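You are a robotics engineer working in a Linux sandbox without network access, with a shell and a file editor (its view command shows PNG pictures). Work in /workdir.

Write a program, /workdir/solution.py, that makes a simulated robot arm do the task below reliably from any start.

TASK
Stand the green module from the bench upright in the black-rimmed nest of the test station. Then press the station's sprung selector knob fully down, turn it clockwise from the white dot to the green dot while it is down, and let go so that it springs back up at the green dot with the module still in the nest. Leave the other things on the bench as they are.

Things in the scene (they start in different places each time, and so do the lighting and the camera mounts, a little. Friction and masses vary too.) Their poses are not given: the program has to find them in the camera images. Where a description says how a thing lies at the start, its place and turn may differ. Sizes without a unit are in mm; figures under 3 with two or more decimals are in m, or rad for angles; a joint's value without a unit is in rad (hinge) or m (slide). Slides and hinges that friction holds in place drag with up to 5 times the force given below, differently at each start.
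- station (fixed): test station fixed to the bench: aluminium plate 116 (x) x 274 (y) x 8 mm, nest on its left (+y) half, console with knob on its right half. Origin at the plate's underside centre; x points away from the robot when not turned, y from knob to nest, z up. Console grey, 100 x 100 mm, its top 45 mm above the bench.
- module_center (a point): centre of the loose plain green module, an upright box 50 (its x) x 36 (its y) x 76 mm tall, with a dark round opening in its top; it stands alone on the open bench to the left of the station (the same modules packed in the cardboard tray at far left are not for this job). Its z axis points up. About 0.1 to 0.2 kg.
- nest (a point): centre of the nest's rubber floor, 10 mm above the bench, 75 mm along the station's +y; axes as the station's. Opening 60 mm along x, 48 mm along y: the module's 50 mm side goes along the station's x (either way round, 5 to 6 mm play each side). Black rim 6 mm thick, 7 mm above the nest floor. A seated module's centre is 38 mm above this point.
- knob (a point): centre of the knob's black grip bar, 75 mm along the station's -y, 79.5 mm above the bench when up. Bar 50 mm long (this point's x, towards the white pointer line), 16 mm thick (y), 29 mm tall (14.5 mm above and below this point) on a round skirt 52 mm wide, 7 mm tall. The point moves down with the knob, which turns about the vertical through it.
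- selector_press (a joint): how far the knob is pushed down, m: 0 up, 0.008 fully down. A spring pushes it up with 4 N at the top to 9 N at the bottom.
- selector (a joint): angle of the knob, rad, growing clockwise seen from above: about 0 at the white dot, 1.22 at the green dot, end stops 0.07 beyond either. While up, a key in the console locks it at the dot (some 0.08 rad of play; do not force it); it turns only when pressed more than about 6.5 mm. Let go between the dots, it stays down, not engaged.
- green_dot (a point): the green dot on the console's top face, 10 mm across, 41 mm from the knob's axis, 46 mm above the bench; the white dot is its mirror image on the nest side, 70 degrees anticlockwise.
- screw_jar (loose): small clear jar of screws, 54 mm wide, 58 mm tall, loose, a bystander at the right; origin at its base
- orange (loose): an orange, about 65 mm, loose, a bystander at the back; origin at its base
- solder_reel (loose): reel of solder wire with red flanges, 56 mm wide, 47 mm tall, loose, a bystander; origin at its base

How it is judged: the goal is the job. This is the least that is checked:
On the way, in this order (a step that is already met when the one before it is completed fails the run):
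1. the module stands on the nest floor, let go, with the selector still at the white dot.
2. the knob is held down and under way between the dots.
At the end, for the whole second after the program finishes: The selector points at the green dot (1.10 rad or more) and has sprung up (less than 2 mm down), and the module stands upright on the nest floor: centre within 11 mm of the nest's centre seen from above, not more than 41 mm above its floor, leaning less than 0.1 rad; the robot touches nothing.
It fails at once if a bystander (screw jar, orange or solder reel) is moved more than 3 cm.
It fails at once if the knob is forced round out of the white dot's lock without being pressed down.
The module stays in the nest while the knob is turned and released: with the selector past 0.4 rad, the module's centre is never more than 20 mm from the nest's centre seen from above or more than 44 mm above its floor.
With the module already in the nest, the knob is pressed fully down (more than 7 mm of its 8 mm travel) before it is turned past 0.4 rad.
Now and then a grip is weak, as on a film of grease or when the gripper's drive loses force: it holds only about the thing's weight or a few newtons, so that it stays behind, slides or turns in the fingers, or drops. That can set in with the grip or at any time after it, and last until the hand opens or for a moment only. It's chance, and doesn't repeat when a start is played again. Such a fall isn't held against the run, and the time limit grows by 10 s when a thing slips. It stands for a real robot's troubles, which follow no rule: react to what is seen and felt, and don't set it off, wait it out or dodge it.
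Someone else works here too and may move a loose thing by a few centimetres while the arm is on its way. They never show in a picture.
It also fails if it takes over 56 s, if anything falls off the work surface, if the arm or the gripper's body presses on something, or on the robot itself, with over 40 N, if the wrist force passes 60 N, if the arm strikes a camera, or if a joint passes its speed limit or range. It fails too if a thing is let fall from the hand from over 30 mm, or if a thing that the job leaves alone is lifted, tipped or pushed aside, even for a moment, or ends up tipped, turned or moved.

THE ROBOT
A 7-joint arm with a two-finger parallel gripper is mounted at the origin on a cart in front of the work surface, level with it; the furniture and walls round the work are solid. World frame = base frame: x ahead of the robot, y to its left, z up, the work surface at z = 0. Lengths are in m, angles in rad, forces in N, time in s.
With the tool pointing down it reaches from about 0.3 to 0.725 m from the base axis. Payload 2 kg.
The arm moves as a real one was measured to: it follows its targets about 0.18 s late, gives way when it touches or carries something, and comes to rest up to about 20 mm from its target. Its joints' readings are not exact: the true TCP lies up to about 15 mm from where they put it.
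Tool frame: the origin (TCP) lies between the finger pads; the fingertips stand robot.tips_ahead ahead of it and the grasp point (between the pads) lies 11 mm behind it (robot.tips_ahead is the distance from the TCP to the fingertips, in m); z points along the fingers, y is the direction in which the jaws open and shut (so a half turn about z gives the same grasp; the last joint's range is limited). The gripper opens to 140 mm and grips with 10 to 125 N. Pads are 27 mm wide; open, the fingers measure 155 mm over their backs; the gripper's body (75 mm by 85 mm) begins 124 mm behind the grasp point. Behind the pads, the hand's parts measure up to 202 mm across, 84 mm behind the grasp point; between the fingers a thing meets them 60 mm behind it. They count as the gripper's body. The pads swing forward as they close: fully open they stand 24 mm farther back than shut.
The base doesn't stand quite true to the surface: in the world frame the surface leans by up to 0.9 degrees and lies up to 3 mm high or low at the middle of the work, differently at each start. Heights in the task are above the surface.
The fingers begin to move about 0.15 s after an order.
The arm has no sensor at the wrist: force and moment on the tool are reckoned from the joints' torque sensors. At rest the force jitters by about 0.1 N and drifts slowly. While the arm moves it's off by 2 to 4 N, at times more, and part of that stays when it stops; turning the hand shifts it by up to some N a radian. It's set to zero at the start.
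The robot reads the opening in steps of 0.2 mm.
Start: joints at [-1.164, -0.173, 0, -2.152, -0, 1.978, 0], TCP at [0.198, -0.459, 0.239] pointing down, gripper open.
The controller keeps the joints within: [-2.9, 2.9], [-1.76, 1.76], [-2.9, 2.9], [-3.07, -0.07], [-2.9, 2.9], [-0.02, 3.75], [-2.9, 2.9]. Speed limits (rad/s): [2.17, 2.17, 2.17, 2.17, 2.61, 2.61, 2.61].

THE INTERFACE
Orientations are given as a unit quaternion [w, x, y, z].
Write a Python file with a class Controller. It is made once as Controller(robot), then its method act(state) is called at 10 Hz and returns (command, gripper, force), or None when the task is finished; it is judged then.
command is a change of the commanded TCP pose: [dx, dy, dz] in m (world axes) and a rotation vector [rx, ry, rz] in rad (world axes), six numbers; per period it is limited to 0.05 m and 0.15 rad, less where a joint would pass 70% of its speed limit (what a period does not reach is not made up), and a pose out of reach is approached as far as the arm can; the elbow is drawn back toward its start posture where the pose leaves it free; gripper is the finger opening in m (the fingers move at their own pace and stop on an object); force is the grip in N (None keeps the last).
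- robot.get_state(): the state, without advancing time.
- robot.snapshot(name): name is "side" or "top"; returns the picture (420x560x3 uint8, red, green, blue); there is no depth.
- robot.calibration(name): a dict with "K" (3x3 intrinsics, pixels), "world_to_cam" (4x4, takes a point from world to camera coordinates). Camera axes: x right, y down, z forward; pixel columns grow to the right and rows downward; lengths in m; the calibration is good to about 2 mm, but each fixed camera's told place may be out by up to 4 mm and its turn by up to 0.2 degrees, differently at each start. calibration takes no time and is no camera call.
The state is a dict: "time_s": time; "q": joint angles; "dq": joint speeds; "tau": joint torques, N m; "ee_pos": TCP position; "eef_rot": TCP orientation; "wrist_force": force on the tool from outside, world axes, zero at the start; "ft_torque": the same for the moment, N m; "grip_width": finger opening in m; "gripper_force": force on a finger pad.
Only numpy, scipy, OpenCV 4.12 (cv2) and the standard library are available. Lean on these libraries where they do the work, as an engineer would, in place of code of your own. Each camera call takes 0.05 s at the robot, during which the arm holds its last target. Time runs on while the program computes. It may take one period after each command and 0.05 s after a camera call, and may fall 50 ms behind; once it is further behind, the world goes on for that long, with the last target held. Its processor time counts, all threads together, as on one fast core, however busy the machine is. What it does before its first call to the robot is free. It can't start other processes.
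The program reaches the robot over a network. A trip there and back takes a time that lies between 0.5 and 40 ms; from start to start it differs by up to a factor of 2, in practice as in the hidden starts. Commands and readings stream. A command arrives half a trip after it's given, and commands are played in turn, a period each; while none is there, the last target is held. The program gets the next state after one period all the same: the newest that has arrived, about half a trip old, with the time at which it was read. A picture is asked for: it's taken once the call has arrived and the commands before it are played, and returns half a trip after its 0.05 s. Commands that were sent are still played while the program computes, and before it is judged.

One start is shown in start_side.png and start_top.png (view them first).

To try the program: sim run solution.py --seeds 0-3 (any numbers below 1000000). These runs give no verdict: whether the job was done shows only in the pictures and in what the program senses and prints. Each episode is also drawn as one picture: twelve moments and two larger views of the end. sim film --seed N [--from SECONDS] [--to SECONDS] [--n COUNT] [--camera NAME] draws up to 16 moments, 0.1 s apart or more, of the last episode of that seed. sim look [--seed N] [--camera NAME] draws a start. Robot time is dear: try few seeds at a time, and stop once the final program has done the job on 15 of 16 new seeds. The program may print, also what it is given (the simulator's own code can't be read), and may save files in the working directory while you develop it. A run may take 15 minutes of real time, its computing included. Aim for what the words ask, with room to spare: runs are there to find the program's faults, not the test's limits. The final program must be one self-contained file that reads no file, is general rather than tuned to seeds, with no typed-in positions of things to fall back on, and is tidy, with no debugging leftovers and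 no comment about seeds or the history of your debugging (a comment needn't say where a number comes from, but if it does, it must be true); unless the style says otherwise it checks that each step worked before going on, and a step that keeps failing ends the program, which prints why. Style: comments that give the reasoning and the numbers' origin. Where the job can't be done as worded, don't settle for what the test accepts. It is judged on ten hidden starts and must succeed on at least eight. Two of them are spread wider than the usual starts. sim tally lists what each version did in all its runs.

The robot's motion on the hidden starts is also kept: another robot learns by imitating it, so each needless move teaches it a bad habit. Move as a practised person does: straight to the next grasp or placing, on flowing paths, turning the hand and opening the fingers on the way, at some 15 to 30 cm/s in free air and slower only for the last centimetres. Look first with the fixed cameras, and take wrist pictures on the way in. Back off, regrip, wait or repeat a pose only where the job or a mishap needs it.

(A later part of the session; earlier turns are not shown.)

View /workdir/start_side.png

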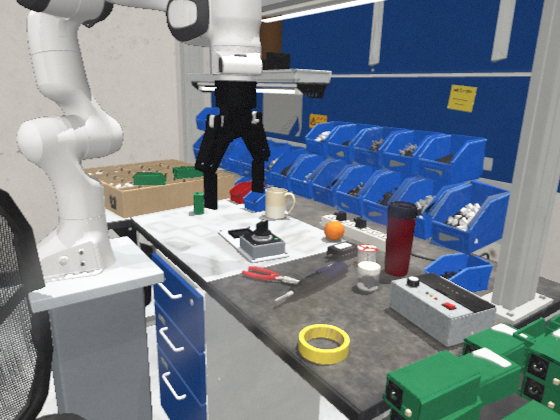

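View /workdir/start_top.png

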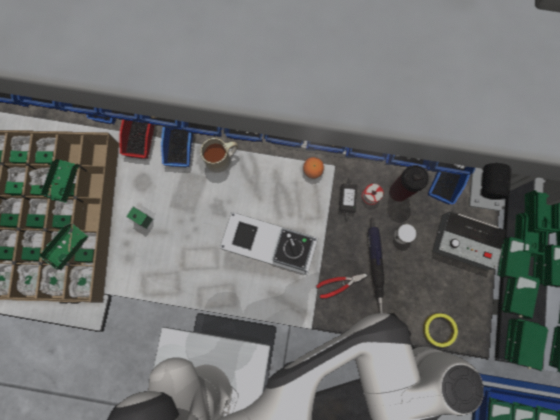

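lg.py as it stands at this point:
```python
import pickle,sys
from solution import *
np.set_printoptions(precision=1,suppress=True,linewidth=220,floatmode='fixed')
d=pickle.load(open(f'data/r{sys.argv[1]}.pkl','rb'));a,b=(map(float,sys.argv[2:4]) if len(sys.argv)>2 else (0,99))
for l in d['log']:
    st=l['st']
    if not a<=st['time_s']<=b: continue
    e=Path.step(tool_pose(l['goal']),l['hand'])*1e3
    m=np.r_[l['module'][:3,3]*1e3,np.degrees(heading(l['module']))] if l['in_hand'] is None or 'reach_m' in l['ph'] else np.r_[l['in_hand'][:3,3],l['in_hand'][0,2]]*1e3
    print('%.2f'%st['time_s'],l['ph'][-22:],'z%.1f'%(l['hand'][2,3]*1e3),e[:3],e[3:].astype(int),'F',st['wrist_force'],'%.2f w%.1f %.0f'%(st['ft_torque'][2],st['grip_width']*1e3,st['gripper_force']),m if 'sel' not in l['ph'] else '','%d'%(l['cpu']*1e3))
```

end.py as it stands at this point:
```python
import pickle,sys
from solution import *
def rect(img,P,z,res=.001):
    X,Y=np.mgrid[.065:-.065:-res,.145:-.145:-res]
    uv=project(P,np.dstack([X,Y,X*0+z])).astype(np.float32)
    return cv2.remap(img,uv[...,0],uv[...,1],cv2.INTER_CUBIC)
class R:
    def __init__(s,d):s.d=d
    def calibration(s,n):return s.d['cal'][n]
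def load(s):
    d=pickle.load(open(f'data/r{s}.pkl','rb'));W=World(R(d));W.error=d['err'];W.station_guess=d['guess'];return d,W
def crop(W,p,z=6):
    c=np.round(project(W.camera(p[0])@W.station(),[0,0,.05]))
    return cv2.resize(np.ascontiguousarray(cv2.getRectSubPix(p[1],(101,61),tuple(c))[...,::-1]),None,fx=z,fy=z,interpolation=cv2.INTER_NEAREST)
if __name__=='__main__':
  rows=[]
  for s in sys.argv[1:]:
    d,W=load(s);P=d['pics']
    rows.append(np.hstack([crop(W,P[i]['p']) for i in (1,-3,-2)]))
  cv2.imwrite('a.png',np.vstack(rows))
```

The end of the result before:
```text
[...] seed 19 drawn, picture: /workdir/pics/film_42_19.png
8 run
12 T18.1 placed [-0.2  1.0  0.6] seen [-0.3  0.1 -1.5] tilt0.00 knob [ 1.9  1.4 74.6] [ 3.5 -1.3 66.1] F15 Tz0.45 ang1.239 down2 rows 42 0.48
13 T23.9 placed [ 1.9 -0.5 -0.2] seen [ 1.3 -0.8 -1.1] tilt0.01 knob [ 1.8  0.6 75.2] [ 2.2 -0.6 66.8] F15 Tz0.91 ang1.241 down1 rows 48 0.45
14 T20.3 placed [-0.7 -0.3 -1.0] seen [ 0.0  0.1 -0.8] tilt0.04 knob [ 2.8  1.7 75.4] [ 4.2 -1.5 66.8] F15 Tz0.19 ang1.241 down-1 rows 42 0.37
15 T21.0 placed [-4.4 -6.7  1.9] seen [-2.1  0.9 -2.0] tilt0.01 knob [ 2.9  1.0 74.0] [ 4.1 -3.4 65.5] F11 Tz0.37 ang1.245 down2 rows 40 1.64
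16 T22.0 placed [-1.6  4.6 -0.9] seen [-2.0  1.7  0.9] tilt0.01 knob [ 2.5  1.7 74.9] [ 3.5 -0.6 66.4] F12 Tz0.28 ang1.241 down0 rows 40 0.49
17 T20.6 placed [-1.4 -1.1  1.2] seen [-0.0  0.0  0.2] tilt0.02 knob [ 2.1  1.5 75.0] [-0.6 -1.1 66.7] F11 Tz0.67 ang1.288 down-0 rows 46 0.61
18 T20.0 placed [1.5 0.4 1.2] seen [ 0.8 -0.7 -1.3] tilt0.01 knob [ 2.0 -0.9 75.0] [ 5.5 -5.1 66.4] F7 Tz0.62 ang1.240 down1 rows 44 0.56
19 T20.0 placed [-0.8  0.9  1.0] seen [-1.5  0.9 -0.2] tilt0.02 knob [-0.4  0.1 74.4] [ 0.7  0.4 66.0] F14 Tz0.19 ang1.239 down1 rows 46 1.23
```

```bash
cd /workdir; for a in "13 6.8 10.5" "15 6.2 14.2" "16 7.2 11.3"; do echo; python3 lg.py $a | cut -c1-150; done; sim film --seed 13 --from 6.8 --to 12 --n 8 >/dev/null
cat > seq.py <<'E'
from end import *
rows=[]
for a in sys.argv[1:]:
    s,t=a.split(':');d,W=load(s);T=[]
    for p in d['pics']:
        if p['t']>float(t) and p['p'][0]=='side':
            c=np.round(project(W.camera('side'),W.hand(p['p'][2])[:3,3]*[1,1,0]+[0,0,.05]))
            im=cv2.resize(np.ascontiguousarray(cv2.getRectSubPix(p['p'][1],(47,55),tuple(c))[...,::-1]),None,fx=5,fy=5,interpolation=cv2.INTER_NEAREST);cv2.putText(im,'%.1f'%p['t'],(2,14),0,.6,(255,0,255),2);T.append(im)
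    rows.append(np.hstack((T+[im*0]*8)[:8]))
cv2.imwrite('a.png',np.vstack(rows))
E
python3 seq.py 13:6.8 15:6.2 15:9 16:7 19:7.2
```

View /workdir/a.png

```text

6.84 _module/transfer/carry z61.8 [-51.8 142.3   6.7] [  4   8 202] F [ 2.5 -0.7 -0.9] 0.23 w35.3 40 [ 2.9 -0.0 -7.9  1.0] 7
6.94 _module/transfer/carry z62.1 [-43.5 119.1   7.0] [  7   6 170] F [ 3.5 -1.1 -1.5] -0.12 w35.3 40 [ 2.9 -0.0 -7.9  1.0] 0
7.12 e/transfer/loosen/wait z63.7 [-6.3 15.6  0.3] [12  2 35] F [1.4 1.4 5.4] 0.19 w37.0 6 [  1.3   0.0   1.3 -12.1] 4
7.22 e/transfer/loosen/wait z68.1 [3.0 7.2 4.7] [24 -7  6] F [ 2.9  8.1 -0.7] -0.06 w37.1 22 [  1.3   0.0   1.3 -12.1] 0
7.41 sfer/loosen/touch_down z68.7 [4.8 8.1 7.8] [ 20 -10   3] F [3.7 2.8 0.2] 0.10 w37.1 20 [-0.3  0.0 19.9 48.5] 7
7.51 sfer/loosen/touch_down z68.2 [4.5 8.4 9.8] [ 17 -11   8] F [4.0 3.3 0.8] 0.08 w37.1 20 [-0.3  0.0 19.9 48.5] 0
7.61 sfer/loosen/touch_down z67.8 [ 4.4  8.4 11.9] [ 16 -12   9] F [4.0 4.1 1.3] 0.10 w37.1 20 [-0.3  0.0 19.9 48.5] 0
7.71 sfer/loosen/touch_down z66.8 [ 4.3  8.5 13.4] [ 17 -13   9] F [4.0 5.3 1.8] 0.02 w37.1 20 [-0.3  0.0 19.9 48.5] 0
7.81 /let_go/open_from/wait z65.8 [5.0 8.6 3.7] [ 17 -16  10] F [3.8 5.7 5.8] -0.01 w37.1 20 [-0.3  0.0 19.9 48.5] 0
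7.91 /let_go/open_from/wait z65.8 [5.0 8.6 3.7] [ 16 -16   9] F [3.3 5.9 6.7] -0.01 w37.1 21 [-0.3  0.0 19.9 48.5] 0
8.01 e/transfer/loosen/wait z65.7 [4.8 8.4 3.7] [ 16 -15   9] F [3.9 0.7 1.3] 0.09 w41.2 0 [-0.3  0.0 19.9 48.5] 0
8.11 e/transfer/loosen/wait z65.0 [2.6 3.2 2.9] [ 9 -7  9] F [3.0 0.3 3.1] 0.07 w52.0 1 [-0.3  0.0 19.9 48.5] 0
8.29 e/transfer/loosen/wait z66.2 [ 1.2 -0.8 18.7] [ 7 -4  2] F [3.3 0.6 2.7] -0.07 w52.0 1 [-1.2  0.0 14.4 77.5] 6
8.39 e/transfer/loosen/wait z66.4 [ 1.1 -1.2 18.9] [ 7 -4  1] F [3.4 0.7 2.6] -0.06 w52.0 1 [-1.2  0.0 14.4 77.5] 0
8.49 e/transfer/loosen/wait z66.4 [ 1.1 -1.6 18.9] [ 5 -4  3] F [3.7 1.0 2.8] -0.05 w52.0 1 [-1.2  0.0 14.4 77.5] 1
8.59 e/transfer/loosen/wait z65.5 [ 0.6 -2.7 18.0] [ 1 -5  1] F [3.8 0.8 3.2] -0.06 w52.0 1 [-1.2  0.0 14.4 77.5] 0
8.69 e/transfer/loosen/wait z62.6 [-0.0 -3.8 15.2] [-2 -6 -1] F [3.3 0.1 3.5] 0.08 w52.0 1 [-1.2  0.0 14.4 77.5] 0
8.79 e/transfer/loosen/wait z58.4 [-0.5 -4.3 10.9] [-4 -8 -3] F [ 3.5 -0.2  5.3] 0.17 w52.0 1 [-1.2  0.0 14.4 77.5] 1
8.89 e/transfer/loosen/wait z55.2 [ 0.1 -3.3  7.7] [ -3 -10  -4] F [1.5 0.9 6.5] 0.15 w52.0 2 [-1.2  0.0 14.4 77.5] 0
8.99 transfer/close_on/wait z53.2 [ 0.3 -2.0  5.7] [ -3 -10  -3] F [3.3 0.5 5.4] 0.13 w52.0 2 [-1.2  0.0 14.4 77.5] 1
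9.09 transfer/close_on/wait z51.8 [ 0.5 -1.4  4.3] [ -3 -10  -3] F [3.3 1.4 5.9] 0.05 w52.0 2 [-1.2  0.0 14.4 77.5] 0
9.19 transfer/close_on/wait z51.5 [ 0.8 -0.6  4.0] [ -2 -11  -3] F [-0.0  6.0 12.7] 0.02 w48.2 16 [-1.2  0.0 14.4 77.5] 0
9.29 transfer/close_on/wait z53.2 [2.9 1.9 5.8] [ -1 -15   0] F [1.1 0.6 9.0] 0.18 w44.1 35 [-1.2  0.0 14.4 77.5] 1
9.39 transfer/close_on/wait z53.2 [2.9 1.9 5.8] [ -1 -15   0] F [0.9 0.4 9.1] 0.17 w44.1 35 [-1.2  0.0 14.4 77.5] 0
9.49 transfer/close_on/wait z53.2 [2.9 1.9 5.7] [ -1 -15   0] F [0.9 0.6 9.0] 0.18 w44.1 35 [-1.2  0.0 14.4 77.5] 0
9.59 transfer/close_on/wait z53.2 [2.9 1.9 5.8] [ -1 -15   0] F [0.9 0.5 9.1] 0.17 w44.1 35 [-1.2  0.0 14.4 77.5] 0
9.69 transfer/close_on/wait z53.2 [2.9 1.9 5.8] [ -1 -15   0] F [0.9 0.4 9.2] 0.18 w44.1 35 [-1.2  0.0 14.4 77.5] 0
9.79 transfer/close_on/wait z53.2 [2.9 1.9 5.8] [ -1 -15   0] F [1.0 0.6 9.1] 0.17 w44.1 35 [-1.2  0.0 14.4 77.5] 0
9.89 dule/transfer/close_on z53.2 [2.9 1.9 5.8] [ -1 -15   0] F [1.0 0.6 9.2] 0.17 w44.1 35 [-1.2  0.0 14.4 77.5] 0
9.99 find_module_again/wait z53.2 [  45.7 -127.7 -146.8] [ -1 -15   0] F [0.8 0.7 9.1] 0.18 w44.1 35 [-1.2  0.0 14.4 77.5] 0
10.09 find_module_again/wait z53.2 [  45.7 -127.7 -146.8] [ -1 -15   0] F [0.9 0.8 9.1] 0.17 w44.1 35 [-1.2  0.0 14.4 77.5] 0
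10.19 find_module_again/wait z53.3 [  45.5 -127.7 -146.7] [ -1 -14   0] F [ 3.3 -0.6  0.7] 0.28 w48.2 0 [-1.2  0.0 14.4 77.5] 0
10.29 find_module_again/wait z52.4 [  41.5 -130.4 -147.6] [-3 -1 -4] F [ 2.4 -0.2 -0.0] -0.02 w71.0 0 [-1.2  0.0 14.4 77.5] 0
10.39 find_module_again/wait z54.7 [  39.6 -133.0 -145.3] [-4 10 -8] F [ 2.1  0.4 -1.0] -0.04 w71.9 0 [-1.2  0.0 14.4 77.5] 0
10.49 find_module_again/wait z63.0 [  40.2 -134.1 -137.0] [-6 16 -8] F [ 2.3 -1.5 -1.2] 0.18 w71.9 0 [-1.2  0.0 14.4 77.5] 0

6.20 _module/transfer/carry z66.1 [ 58.9 112.3   6.3] [   9   13 -610] F [-1.4  3.7  0.5] 0.27 w35.1 40 [ 0.1 -0.0 -3.2  1.2] 5
6.30 _module/transfer/carry z65.0 [50.2 95.3  5.2] [  13   20 -537] F [-1.9 -0.2  0.6] 0.07 w35.1 40 [ 0.1 -0.0 -3.2  1.2] 0
6.40 e/transfer/loosen/wait z64.9 [12.5 20.9 -1.6] [  17   20 -251] F [-0.5  1.9  0.0] 0.22 w39.3 0 [ 0.1 -0.0 -3.2  1.2] 0
6.50 e/transfer/loosen/wait z66.2 [ 4.9  4.5 -0.3] [  23   19 -148] F [-1.2  3.1  1.1] 0.40 w63.9 0 [ 0.1 -0.0 -3.2  1.2] 0
6.68 sfer/loosen/touch_down z68.9 [ 0.9 -7.9  5.0] [ 21  16 -63] F [-2.2 -1.0  1.4] -0.03 w70.0 0 [ -16.2    0.0   18.4 -293.7] 7
6.78 sfer/loosen/touch_down z68.8 [ 1.3 -0.9  7.3] [ 21  14 -35] F [-0.9  1.4  1.3] 0.06 w70.0 0 [ -16.2    0.0   18.4 -293.7] 0
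6.88 sfer/loosen/touch_down z68.1 [1.2 4.1 9.1] [ 21  13 -21] F [-1.8  1.0  2.9] 0.08 w66.0 0 [ -16.2    0.0   18.4 -293.7] 0
6.98 sfer/loosen/touch_down z66.6 [ 1.8  6.3 10.2] [ 20   7 -12] F [-0.7  1.9  4.3] 0.04 w41.4 1 [ -16.2    0.0   18.4 -293.7] 0
7.08 /let_go/open_from/wait z66.8 [2.9 7.1 3.1] [19  3 -5] F [-1.6  0.5  9.0] -0.03 w36.1 37 [ -16.2    0.0   18.4 -293.7] 0
7.18 /let_go/open_from/wait z66.8 [3.0 6.5 3.1] [18  2 -4] F [-2.4  2.0 11.1] -0.07 w36.1 37 [ -16.2    0.0   18.4 -293.7] 0
7.28 e/transfer/loosen/wait z66.9 [3.1 6.4 3.2] [17  2 -3] F [-1.0  0.5  2.1] -0.06 w40.3 0 [ -16.2    0.0   18.4 -293.7] 0
7.38 e/transfer/loosen/wait z66.7 [2.7 3.8 3.0] [16  3 -4] F [-1.6  1.1  3.5] 0.01 w52.0 1 [ -16.2    0.0   18.4 -293.7] 0
7.57 e/transfer/loosen/wait z68.2 [ 5.4 -4.1 24.3] [13  1 -3] F [-2.1  1.4  3.3] 0.14 w52.0 0 [-6.6  0.0 20.1  5.2] 7
7.67 e/transfer/loosen/wait z68.4 [ 5.2 -4.3 24.5] [12  2 -3] F [-1.9  1.5  3.2] 0.17 w52.0 0 [-6.6  0.0 20.1  5.2] 0
7.77 e/transfer/loosen/wait z68.1 [ 5.0 -3.8 24.2] [11  2 -2] F [-1.1  1.2  4.0] 0.09 w52.0 1 [-6.6  0.0 20.1  5.2] 0
7.87 e/transfer/loosen/wait z66.1 [ 4.9 -2.2 22.2] [10 -1  0] F [-0.4 -0.0  4.3] -0.03 w52.0 1 [-6.6  0.0 20.1  5.2] 0
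7.97 e/transfer/loosen/wait z61.9 [ 3.3  0.3 18.0] [ 9 -4  2] F [-1.5  1.2  3.4] 0.10 w52.0 0 [-6.6  0.0 20.1  5.2] 0
8.07 e/transfer/loosen/wait z55.6 [ 0.2  2.5 11.7] [ 9 -2  2] F [-1.8  0.8  2.8] 0.02 w52.0 0 [-6.6  0.0 20.1  5.2] 0
8.17 e/transfer/loosen/wait z49.2 [-2.2  3.6  5.2] [9 0 2] F [-1.2  0.8  3.5] 0.01 w52.0 0 [-6.6  0.0 20.1  5.2] 0
8.27 transfer/close_on/wait z45.0 [-3.1  3.8  1.1] [9 1 2] F [-1.4  1.6  4.4] 0.10 w52.0 1 [-6.6  0.0 20.1  5.2] 1
8.37 transfer/close_on/wait z43.6 [-3.2  3.5 -0.3] [9 1 2] F [-0.9  2.4  5.0] 0.11 w52.0 1 [-6.6  0.0 20.1  5.2] 0
8.47 transfer/close_on/wait z43.8 [-2.7  3.7 -0.1] [8 0 2] F [-1.6  8.9 11.5] 0.35 w48.0 5 [-6.6  0.0 20.1  5.2] 0
8.57 dule/transfer/close_on z46.4 [1.7 8.3 2.5] [ 8 -6  7] F [-1.0  1.8  1.8] 0.03 w35.5 45 [-6.6  0.0 20.1  5.2] 0
8.75 le/transfer/carry/wait z45.5 [ 32.7  69.7 -16.7] [   9   -2 -210] F [-1.7  4.4  4.4] 0.16 w35.5 45 [ 3.6  0.0 -0.8  2.1] 4
8.85 le/transfer/carry/wait z45.5 [ 32.7  69.8 -16.7] [   8   -2 -210] F [-1.7  4.4  5.0] 0.16 w35.5 46 [ 3.6  0.0 -0.8  2.1] 0
8.95 le/transfer/carry/wait z45.6 [ 32.8  69.6 -16.6] [   8   -2 -210] F [-1.1  4.9  2.3] 0.20 w35.5 45 [ 3.6  0.0 -0.8  2.1] 0
9.05 le/transfer/carry/wait z46.1 [ 33.0  69.3 -16.1] [   8   -1 -210] F [-0.1  6.1 -0.5] 0.24 w35.5 45 [ 3.6  0.0 -0.8  2.1] 0
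9.15 le/transfer/carry/wait z47.7 [ 33.3  69.2 -14.4] [  10    1 -213] F [ 0.2  5.7 -1.2] 0.19 w35.5 45 [ 3.6  0.0 -0.8  2.1] 0
9.25 _module/transfer/carry z51.9 [ 33.7  68.6 -10.3] [  13    5 -213] F [ 0.4  6.0 -0.8] 0.17 w35.5 45 [ 3.6  0.0 -0.8  2.1] 0
9.43 _module/transfer/carry z62.5 [30.8 55.7 -5.6] [  15   21 -202] F [-2.5  1.2  0.7] 0.15 w35.5 45 [ 4.1  0.0  5.1 16.0] 5
9.53 _module/transfer/carry z66.7 [28.6 44.7 -1.3] [  12   16 -190] F [-1.4 -0.1  0.9] 0.13 w35.5 45 [ 4.1  0.0  5.1 16.0] 1
9.71 _module/transfer/carry z67.6 [18.4 27.7  0.0] [   5   13 -135] F [-3.1  1.1 -1.5] 0.21 w35.5 45 [4.1 0.0 4.6 7.4] 7
9.81 _module/transfer/carry z67.2 [11.5 17.8 -0.4] [   4   17 -108] F [-3.9 -0.3 -0.7] 0.17 w35.5 45 [4.1 0.0 4.6 7.4] 0
9.99 _module/transfer/carry z67.7 [3.9 5.5 0.2] [  8  19 -49] F [-2.2  0.4  1.0] 0.15 w35.5 45 [4.1 0.0 4.6 7.4] 5
10.09 _module/transfer/carry z69.2 [ 0.6 -1.4  1.7] [  8  18 -28] F [-2.7  1.3  1.7] 0.37 w35.5 45 [4.1 0.0 4.6 7.4] 0
10.28 _module/transfer/carry z69.9 [-2.2 -4.9  1.5] [  8  17 -11] F [-2.2  2.9  1.6] 0.47 w35.5 45 [ 4.1  0.0  5.4 10.8] 6
10.38 nsfer/lower/touch_down z68.7 [-3.0 -4.6  0.3] [  8  15 -10] F [-2.4  2.1  0.7] 0.40 w35.5 45 [ 4.1  0.0  5.4 10.8] 0
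10.47 nsfer/lower/touch_down z67.5 [-3.4 -4.1 -0.9] [  8  14 -10] F [-2.2  2.0  0.5] 0.40 w35.5 45 [ 4.1  0.0  5.4 10.8] 0
10.57 nsfer/lower/touch_down z66.6 [-3.2 -2.9 -1.8] [ 7 11 -7] F [-2.5  1.5  0.4] 0.35 w35.5 45 [ 4.1  0.0  5.4 10.8] 0
10.68 nsfer/lower/touch_down z66.2 [-2.6 -1.2  0.3] [ 7  9 -4] F [-2.2  0.8 -0.2] 0.19 w35.5 45 [ 4.1  0.0  5.4 10.8] 0
10.78 nsfer/lower/touch_down z66.3 [-2.0  0.3  2.9] [ 7  8 -1] F [-2.6  1.1 -0.5] 0.26 w35.5 45 [ 4.1  0.0  5.4 10.8] 0
10.88 nsfer/lower/touch_down z66.3 [-1.6  1.3  5.4] [6 7 1] F [-3.0  1.2 -0.4] 0.27 w35.5 45 [ 4.1  0.0  5.4 10.8] 0
10.97 nsfer/lower/touch_down z65.9 [-1.3  1.5  7.5] [5 5 2] F [-3.5  1.0 -0.0] 0.27 w35.5 45 [ 4.1  0.0  5.4 10.8] 0
11.07 nsfer/lower/touch_down z64.3 [-1.5  1.4  8.4] [4 4 3] F [-3.4  1.0  0.1] 0.25 w35.5 45 [ 4.1  0.0  5.4 10.8] 0
11.18 nsfer/lower/touch_down z61.8 [-1.7  1.3  8.4] [4 3 4] F [-3.3  0.1  0.2] 0.15 w35.5 45 [ 4.1  0.0  5.4 10.8] 0
11.35 le/transfer/lower/wait z60.5 [-4.2 -2.9 -8.0] [ 6 12  4] F [-5.0 -0.4  5.9] 0.10 w35.5 45 [ 3.9  0.0  5.6 21.7] 5
11.45 le/transfer/lower/wait z60.5 [-4.2 -2.9 -8.0] [ 6 12  5] F [-5.4 -0.3  6.3] 0.10 w35.5 45 [ 3.9  0.0  5.6 21.7] 0
11.55 le/transfer/lower/wait z60.6 [-4.1 -2.9 -7.9] [ 6 12  5] F [-4.6 -0.3  4.0] 0.10 w35.5 45 [ 3.9  0.0  5.6 21.7] 1
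11.65 le/transfer/lower/wait z61.2 [-3.3 -3.0 -7.3] [ 6 10  5] F [-3.6 -0.3  0.2] 0.09 w35.5 45 [ 3.9  0.0  5.6 21.7] 0
11.75 le/transfer/lower/wait z62.9 [-2.0 -3.1 -5.6] [ 6 10  5] F [-2.7 -0.5 -0.2] 0.03 w35.5 45 [ 3.9  0.0  5.6 21.7] 0
11.85 le/transfer/lower/wait z64.2 [-0.5 -2.8 -4.3] [6 8 5] F [-3.0 -0.8 -0.4] -0.00 w35.5 45 [ 3.9  0.0  5.6 21.7] 0
11.95 le/transfer/lower/wait z64.3 [ 0.0 -2.0 -4.2] [4 7 5] F [-2.6 -1.1 -0.2] -0.04 w35.5 45 [ 3.9  0.0  5.6 21.7] 0
12.05 nsfer/lower/touch_down z64.5 [ 1.0 -0.8 -1.5] [3 4 5] F [-3.1 -0.9 -0.2] 0.00 w35.5 45 [ 3.9  0.0  5.6 21.7] 0
12.15 nsfer/lower/touch_down z64.6 [1.4 0.3 1.1] [2 4 4] F [-3.6 -1.3 -0.2] -0.06 w35.5 45 [ 3.9  0.0  5.6 21.7] 0
12.25 nsfer/lower/touch_down z64.5 [1.3 0.7 3.5] [2 4 4] F [-3.3 -1.5  0.5] -0.09 w35.5 45 [ 3.9  0.0  5.6 21.7] 0
12.35 nsfer/lower/touch_down z63.3 [0.7 0.8 4.8] [1 3 3] F [-2.8 -1.0  1.0] -0.03 w35.5 45 [ 3.9  0.0  5.6 21.7] 0
12.45 nsfer/lower/touch_down z61.4 [-0.4  0.8  5.4] [1 2 3] F [-2.5  0.1  0.8] 0.08 w35.5 45 [ 3.9  0.0  5.6 21.7] 0
12.62 le/transfer/lower/wait z60.8 [ 4.8  8.4 -6.8] [ -4 -13   2] F [-3.9 -0.5  6.4] 0.02 w35.5 45 [3.7 0.0 4.6 7.0] 8
12.72 le/transfer/lower/wait z60.7 [ 4.8  8.4 -6.9] [ -4 -14   2] F [-3.9 -0.6  7.0] 0.01 w35.5 45 [3.7 0.0 4.6 7.0] 0
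12.82 le/transfer/lower/wait z60.8 [ 4.9  8.4 -6.8] [ -4 -14   2] F [-3.4 -0.5  4.2] -0.02 w35.5 44 [3.7 0.0 4.6 7.0] 0
12.93 le/transfer/lower/wait z61.2 [ 5.1  8.3 -6.4] [ -4 -14   2] F [-2.5 -0.8  0.9] -0.01 w35.5 45 [3.7 0.0 4.6 7.0] 0
13.03 le/transfer/lower/wait z62.0 [ 5.4  7.4 -5.6] [ -4 -13   1] F [-2.5 -0.1  0.9] 0.04 w35.5 45 [3.7 0.0 4.6 7.0] 0
13.12 le/transfer/lower/wait z63.2 [ 5.2  5.2 -4.4] [ -4 -11  -2] F [-2.3 -0.0  0.9] 0.07 w35.5 45 [3.7 0.0 4.6 7.0] 0
13.22 le/transfer/lower/wait z64.0 [ 4.1  2.0 -3.6] [-4 -6 -3] F [-1.5 -0.4  0.9] 0.01 w35.5 45 [3.7 0.0 4.6 7.0] 0
13.32 nsfer/lower/touch_down z64.5 [ 2.7 -1.1 -0.7] [-4 -2 -4] F [-1.9 -1.4 -0.6] -0.08 w35.5 45 [3.7 0.0 4.6 7.0] 0
13.43 nsfer/lower/touch_down z64.8 [ 1.8 -2.8  2.2] [-4  0 -4] F [-2.4 -0.5 -0.6] 0.05 w35.5 45 [3.7 0.0 4.6 7.0] 0
13.53 nsfer/lower/touch_down z64.7 [ 1.5 -3.0  4.6] [-4  0 -4] F [-1.9  0.2 -0.0] 0.08 w35.5 45 [3.7 0.0 4.6 7.0] 0
13.62 nsfer/lower/touch_down z63.4 [ 0.1 -2.7  5.8] [-3  1 -4] F [-2.8 -0.5  0.5] 0.07 w35.5 45 [3.7 0.0 4.6 7.0] 0
13.72 nsfer/lower/touch_down z61.3 [-1.6 -2.4  3.7] [-3  1 -4] F [-3.1 -1.2 -0.3] -0.03 w35.5 45 [3.7 0.0 4.6 7.0] 0
13.82 nsfer/lower/touch_down z58.9 [-3.0 -2.2  3.8] [-3  1 -4] F [-2.4 -1.4 -0.9] -0.11 w35.5 45 [3.7 0.0 4.6 7.0] 1
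13.93 nsfer/lower/touch_down z57.0 [-3.8 -2.1  4.4] [-3  2 -4] F [-3.3 -0.7 -1.1] -0.02 w35.5 45 [3.7 0.0 4.6 7.0] 0
14.03 nsfer/lower/touch_down z55.7 [-3.7 -2.1  5.6] [-2  2 -4] F [-3.0 -0.8 -1.2] 0.02 w35.5 45 [3.7 0.0 4.6 7.0] 0
14.12 /let_go/open_from/wait z54.4 [-3.3 -2.0  1.3] [-2  2 -4] F [-6.5  0.1  7.1] 0.07 w35.5 45 [3.7 0.0 4.6 7.0] 0

7.24 e/transfer/loosen/wait z60.1 [ 4.2 -5.0 25.7] [ 6 -5 -7] F [-0.1 -1.1 -0.6] 0.15 w52.0 0 [-6.2  0.0 21.2 19.2] 1
7.34 e/transfer/loosen/wait z59.9 [ 3.8 -4.2 25.4] [ 6 -4 -5] F [-0.0 -1.5 -0.4] 0.19 w52.0 0 [-6.2  0.0 21.2 19.2] 0
7.44 e/transfer/loosen/wait z57.3 [ 2.9 -3.0 22.9] [ 4 -3  0] F [ 0.6 -0.3  0.4] 0.05 w52.0 0 [-6.2  0.0 21.2 19.2] 0
7.54 e/transfer/loosen/wait z51.6 [ 1.7 -1.6 17.2] [ 0 -4  3] F [-0.5 -1.0  0.4] 0.17 w52.0 0 [-6.2  0.0 21.2 19.2] 0
7.64 e/transfer/loosen/wait z44.1 [-0.0 -0.2  9.6] [-1 -3  4] F [ 0.2 -1.2  0.1] 0.19 w52.0 0 [-6.2  0.0 21.2 19.2] 0
7.74 e/transfer/loosen/wait z37.0 [-1.6  0.8  2.6] [-2 -1  4] F [-0.6 -0.8  0.4] 0.12 w52.0 0 [-6.2  0.0 21.2 19.2] 0
7.84 transfer/close_on/wait z32.5 [-2.4  1.1 -2.0] [-1  1  5] F [ 0.2 -1.9 -0.4] 0.28 w52.0 0 [-6.2  0.0 21.2 19.2] 0
7.94 transfer/close_on/wait z30.7 [-3.0  0.5 -3.8] [-1  4  3] F [ 1.4 -1.3  0.0] 0.18 w52.0 0 [-6.2  0.0 21.2 19.2] 0
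8.04 transfer/close_on/wait z30.9 [-2.4 -0.4 -3.6] [0 4 1] F [ 0.8 -1.3  0.3] 0.15 w48.0 0 [-6.2  0.0 21.2 19.2] 0
8.14 dule/transfer/close_on z32.4 [-0.0 -0.4 -2.1] [0 1 0] F [ 0.9 -1.5 -2.7] 0.22 w35.3 40 [-6.2  0.0 21.2 19.2] 0
8.32 le/transfer/carry/wait z33.0 [-71.3 257.5 -23.8] [   0    0 -803] F [ 0.1 -1.0 -2.4] 0.11 w35.3 40 [ 0.1 -0.0 -6.3 -0.4] 7
8.43 le/transfer/carry/wait z33.0 [-71.4 257.6 -23.8] [   0    0 -803] F [-0.0 -0.7 -2.4] 0.12 w35.3 40 [ 0.1 -0.0 -6.3 -0.4] 0
8.53 le/transfer/carry/wait z33.0 [-71.7 257.4 -23.7] [   0    1 -803] F [-0.4 -0.7 -3.0] 0.13 w35.3 40 [ 0.1 -0.0 -6.3 -0.4] 0
8.62 le/transfer/carry/wait z34.3 [-71.8 256.9 -22.4] [  -3    4 -804] F [-0.7 -0.1 -3.0] 0.03 w35.3 40 [ 0.1 -0.0 -6.3 -0.4] 0
8.72 le/transfer/carry/wait z38.9 [-71.0 256.2 -17.9] [  -6    7 -804] F [-0.5 -0.7 -2.8] 0.09 w35.3 40 [ 0.1 -0.0 -6.3 -0.4] 0
8.82 _module/transfer/carry z46.8 [-69.6 255.3  -9.9] [  -9    7 -802] F [ 0.7  0.1 -2.3] -0.03 w35.3 40 [ 0.1 -0.0 -6.3 -0.4] 0
9.00 _module/transfer/carry z61.1 [-66.1 249.7   5.1] [  -7    1 -779] F [-0.2  0.6 -1.1] 0.02 w35.3 40 [ 0.4 -0.0 -7.0 -0.5] 4
9.10 _module/transfer/carry z65.6 [-63.7 243.2   9.6] [  -4   -1 -759] F [ 0.7 -0.3 -2.1] -0.05 w35.3 40 [ 0.4 -0.0 -7.0 -0.5] 0
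9.28 _module/transfer/carry z65.7 [-60.5 224.0   9.9] [   0    1 -682] F [ 0.5  1.2 -0.7] -0.01 w35.3 40 [ 0.3 -0.0 -7.2 -0.3] 8
9.38 _module/transfer/carry z64.5 [-58.0 206.0   8.7] [   2    4 -639] F [ 0.9 -0.6 -1.4] -0.12 w35.3 40 [ 0.3 -0.0 -7.2 -0.3] 0
9.55 _module/transfer/carry z64.3 [-52.2 173.9   8.5] [   8    5 -530] F [-0.2 -0.5 -2.3] 0.18 w35.3 40 [ 0.2 -0.0 -7.3 -0.3] 4
9.65 _module/transfer/carry z64.1 [-46.2 151.7   8.4] [  12    4 -474] F [-0.9 -1.9 -2.0] -0.05 w35.3 40 [ 0.2 -0.0 -7.3 -0.3] 0
9.83 _module/transfer/carry z64.2 [-33.9 115.4   8.7] [  16    0 -351] F [ 0.3 -0.1 -1.0] 0.10 w35.3 40 [-0.1 -0.0 -7.6  0.9] 4
9.93 _module/transfer/carry z64.4 [-27.1  93.7   9.0] [  16    1 -297] F [ 1.7 -2.2 -0.6] 0.07 w35.3 40 [-0.1 -0.0 -7.6  0.9] 0
10.11 _module/transfer/carry z64.4 [-17.5  61.9   9.1] [  16    3 -185] F [ 1.2  2.0 -0.9] -0.12 w35.3 40 [-0.0 -0.0 -7.7  1.4] 6
10.21 _module/transfer/carry z64.2 [-11.8  42.5   8.9] [  17    3 -136] F [ 1.8 -1.2 -3.3] 0.01 w35.3 40 [-0.0 -0.0 -7.7  1.4] 0
10.38 _module/transfer/carry z62.6 [-4.5 19.8  7.3] [ 18   2 -68] F [ 1.3  1.2 -2.3] -0.09 w35.3 40 [-0.0 -0.0 -7.7  1.4] 8
10.48 _module/transfer/carry z60.9 [-1.7 10.5  5.7] [ 18   2 -42] F [ 2.1  1.5 -1.4] -0.12 w35.3 40 [-0.0 -0.0 -7.7  1.4] 0
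10.67 nsfer/lower/touch_down z56.4 [-1.5  4.9  0.7] [ 17   6 -21] F [ 1.5  1.1 -1.0] -0.02 w35.3 40 [-0.1 -0.0 -7.3  0.6] 8
10.77 nsfer/lower/touch_down z54.1 [-1.4  4.6 -1.6] [ 16   7 -15] F [ 2.1  1.1 -1.3] 0.06 w35.3 40 [-0.1 -0.0 -7.3  0.6] 0
10.87 nsfer/lower/touch_down z52.9 [-1.2  4.6 -2.8] [ 16   7 -12] F [ 1.1  1.5 -0.4] -0.06 w35.3 40 [-0.1 -0.0 -7.3  0.6] 0
10.97 nsfer/lower/touch_down z52.4 [-0.7  5.1 -3.4] [15  6 -9] F [ 0.9  1.6 -0.3] -0.11 w35.3 40 [-0.1 -0.0 -7.3  0.6] 0
11.07 nsfer/lower/touch_down z52.2 [-0.4  5.6 -3.5] [15  5 -7] F [ 0.9  1.8 -0.8] -0.11 w35.3 40 [-0.1 -0.0 -7.3  0.6] 0
11.17 nsfer/lower/touch_down z52.3 [-0.1  5.4 -3.4] [15  5 -5] F [ 1.2  1.9 -1.0] -0.07 w35.3 40 [-0.1 -0.0 -7.3  0.6] 0
11.27 nsfer/lower/touch_down z52.3 [-0.0  4.5 -3.4] [13  4 -4] F [ 1.6  2.1 -1.3] -0.09 w35.3 40 [-0.1 -0.0 -7.3  0.6] 0
```

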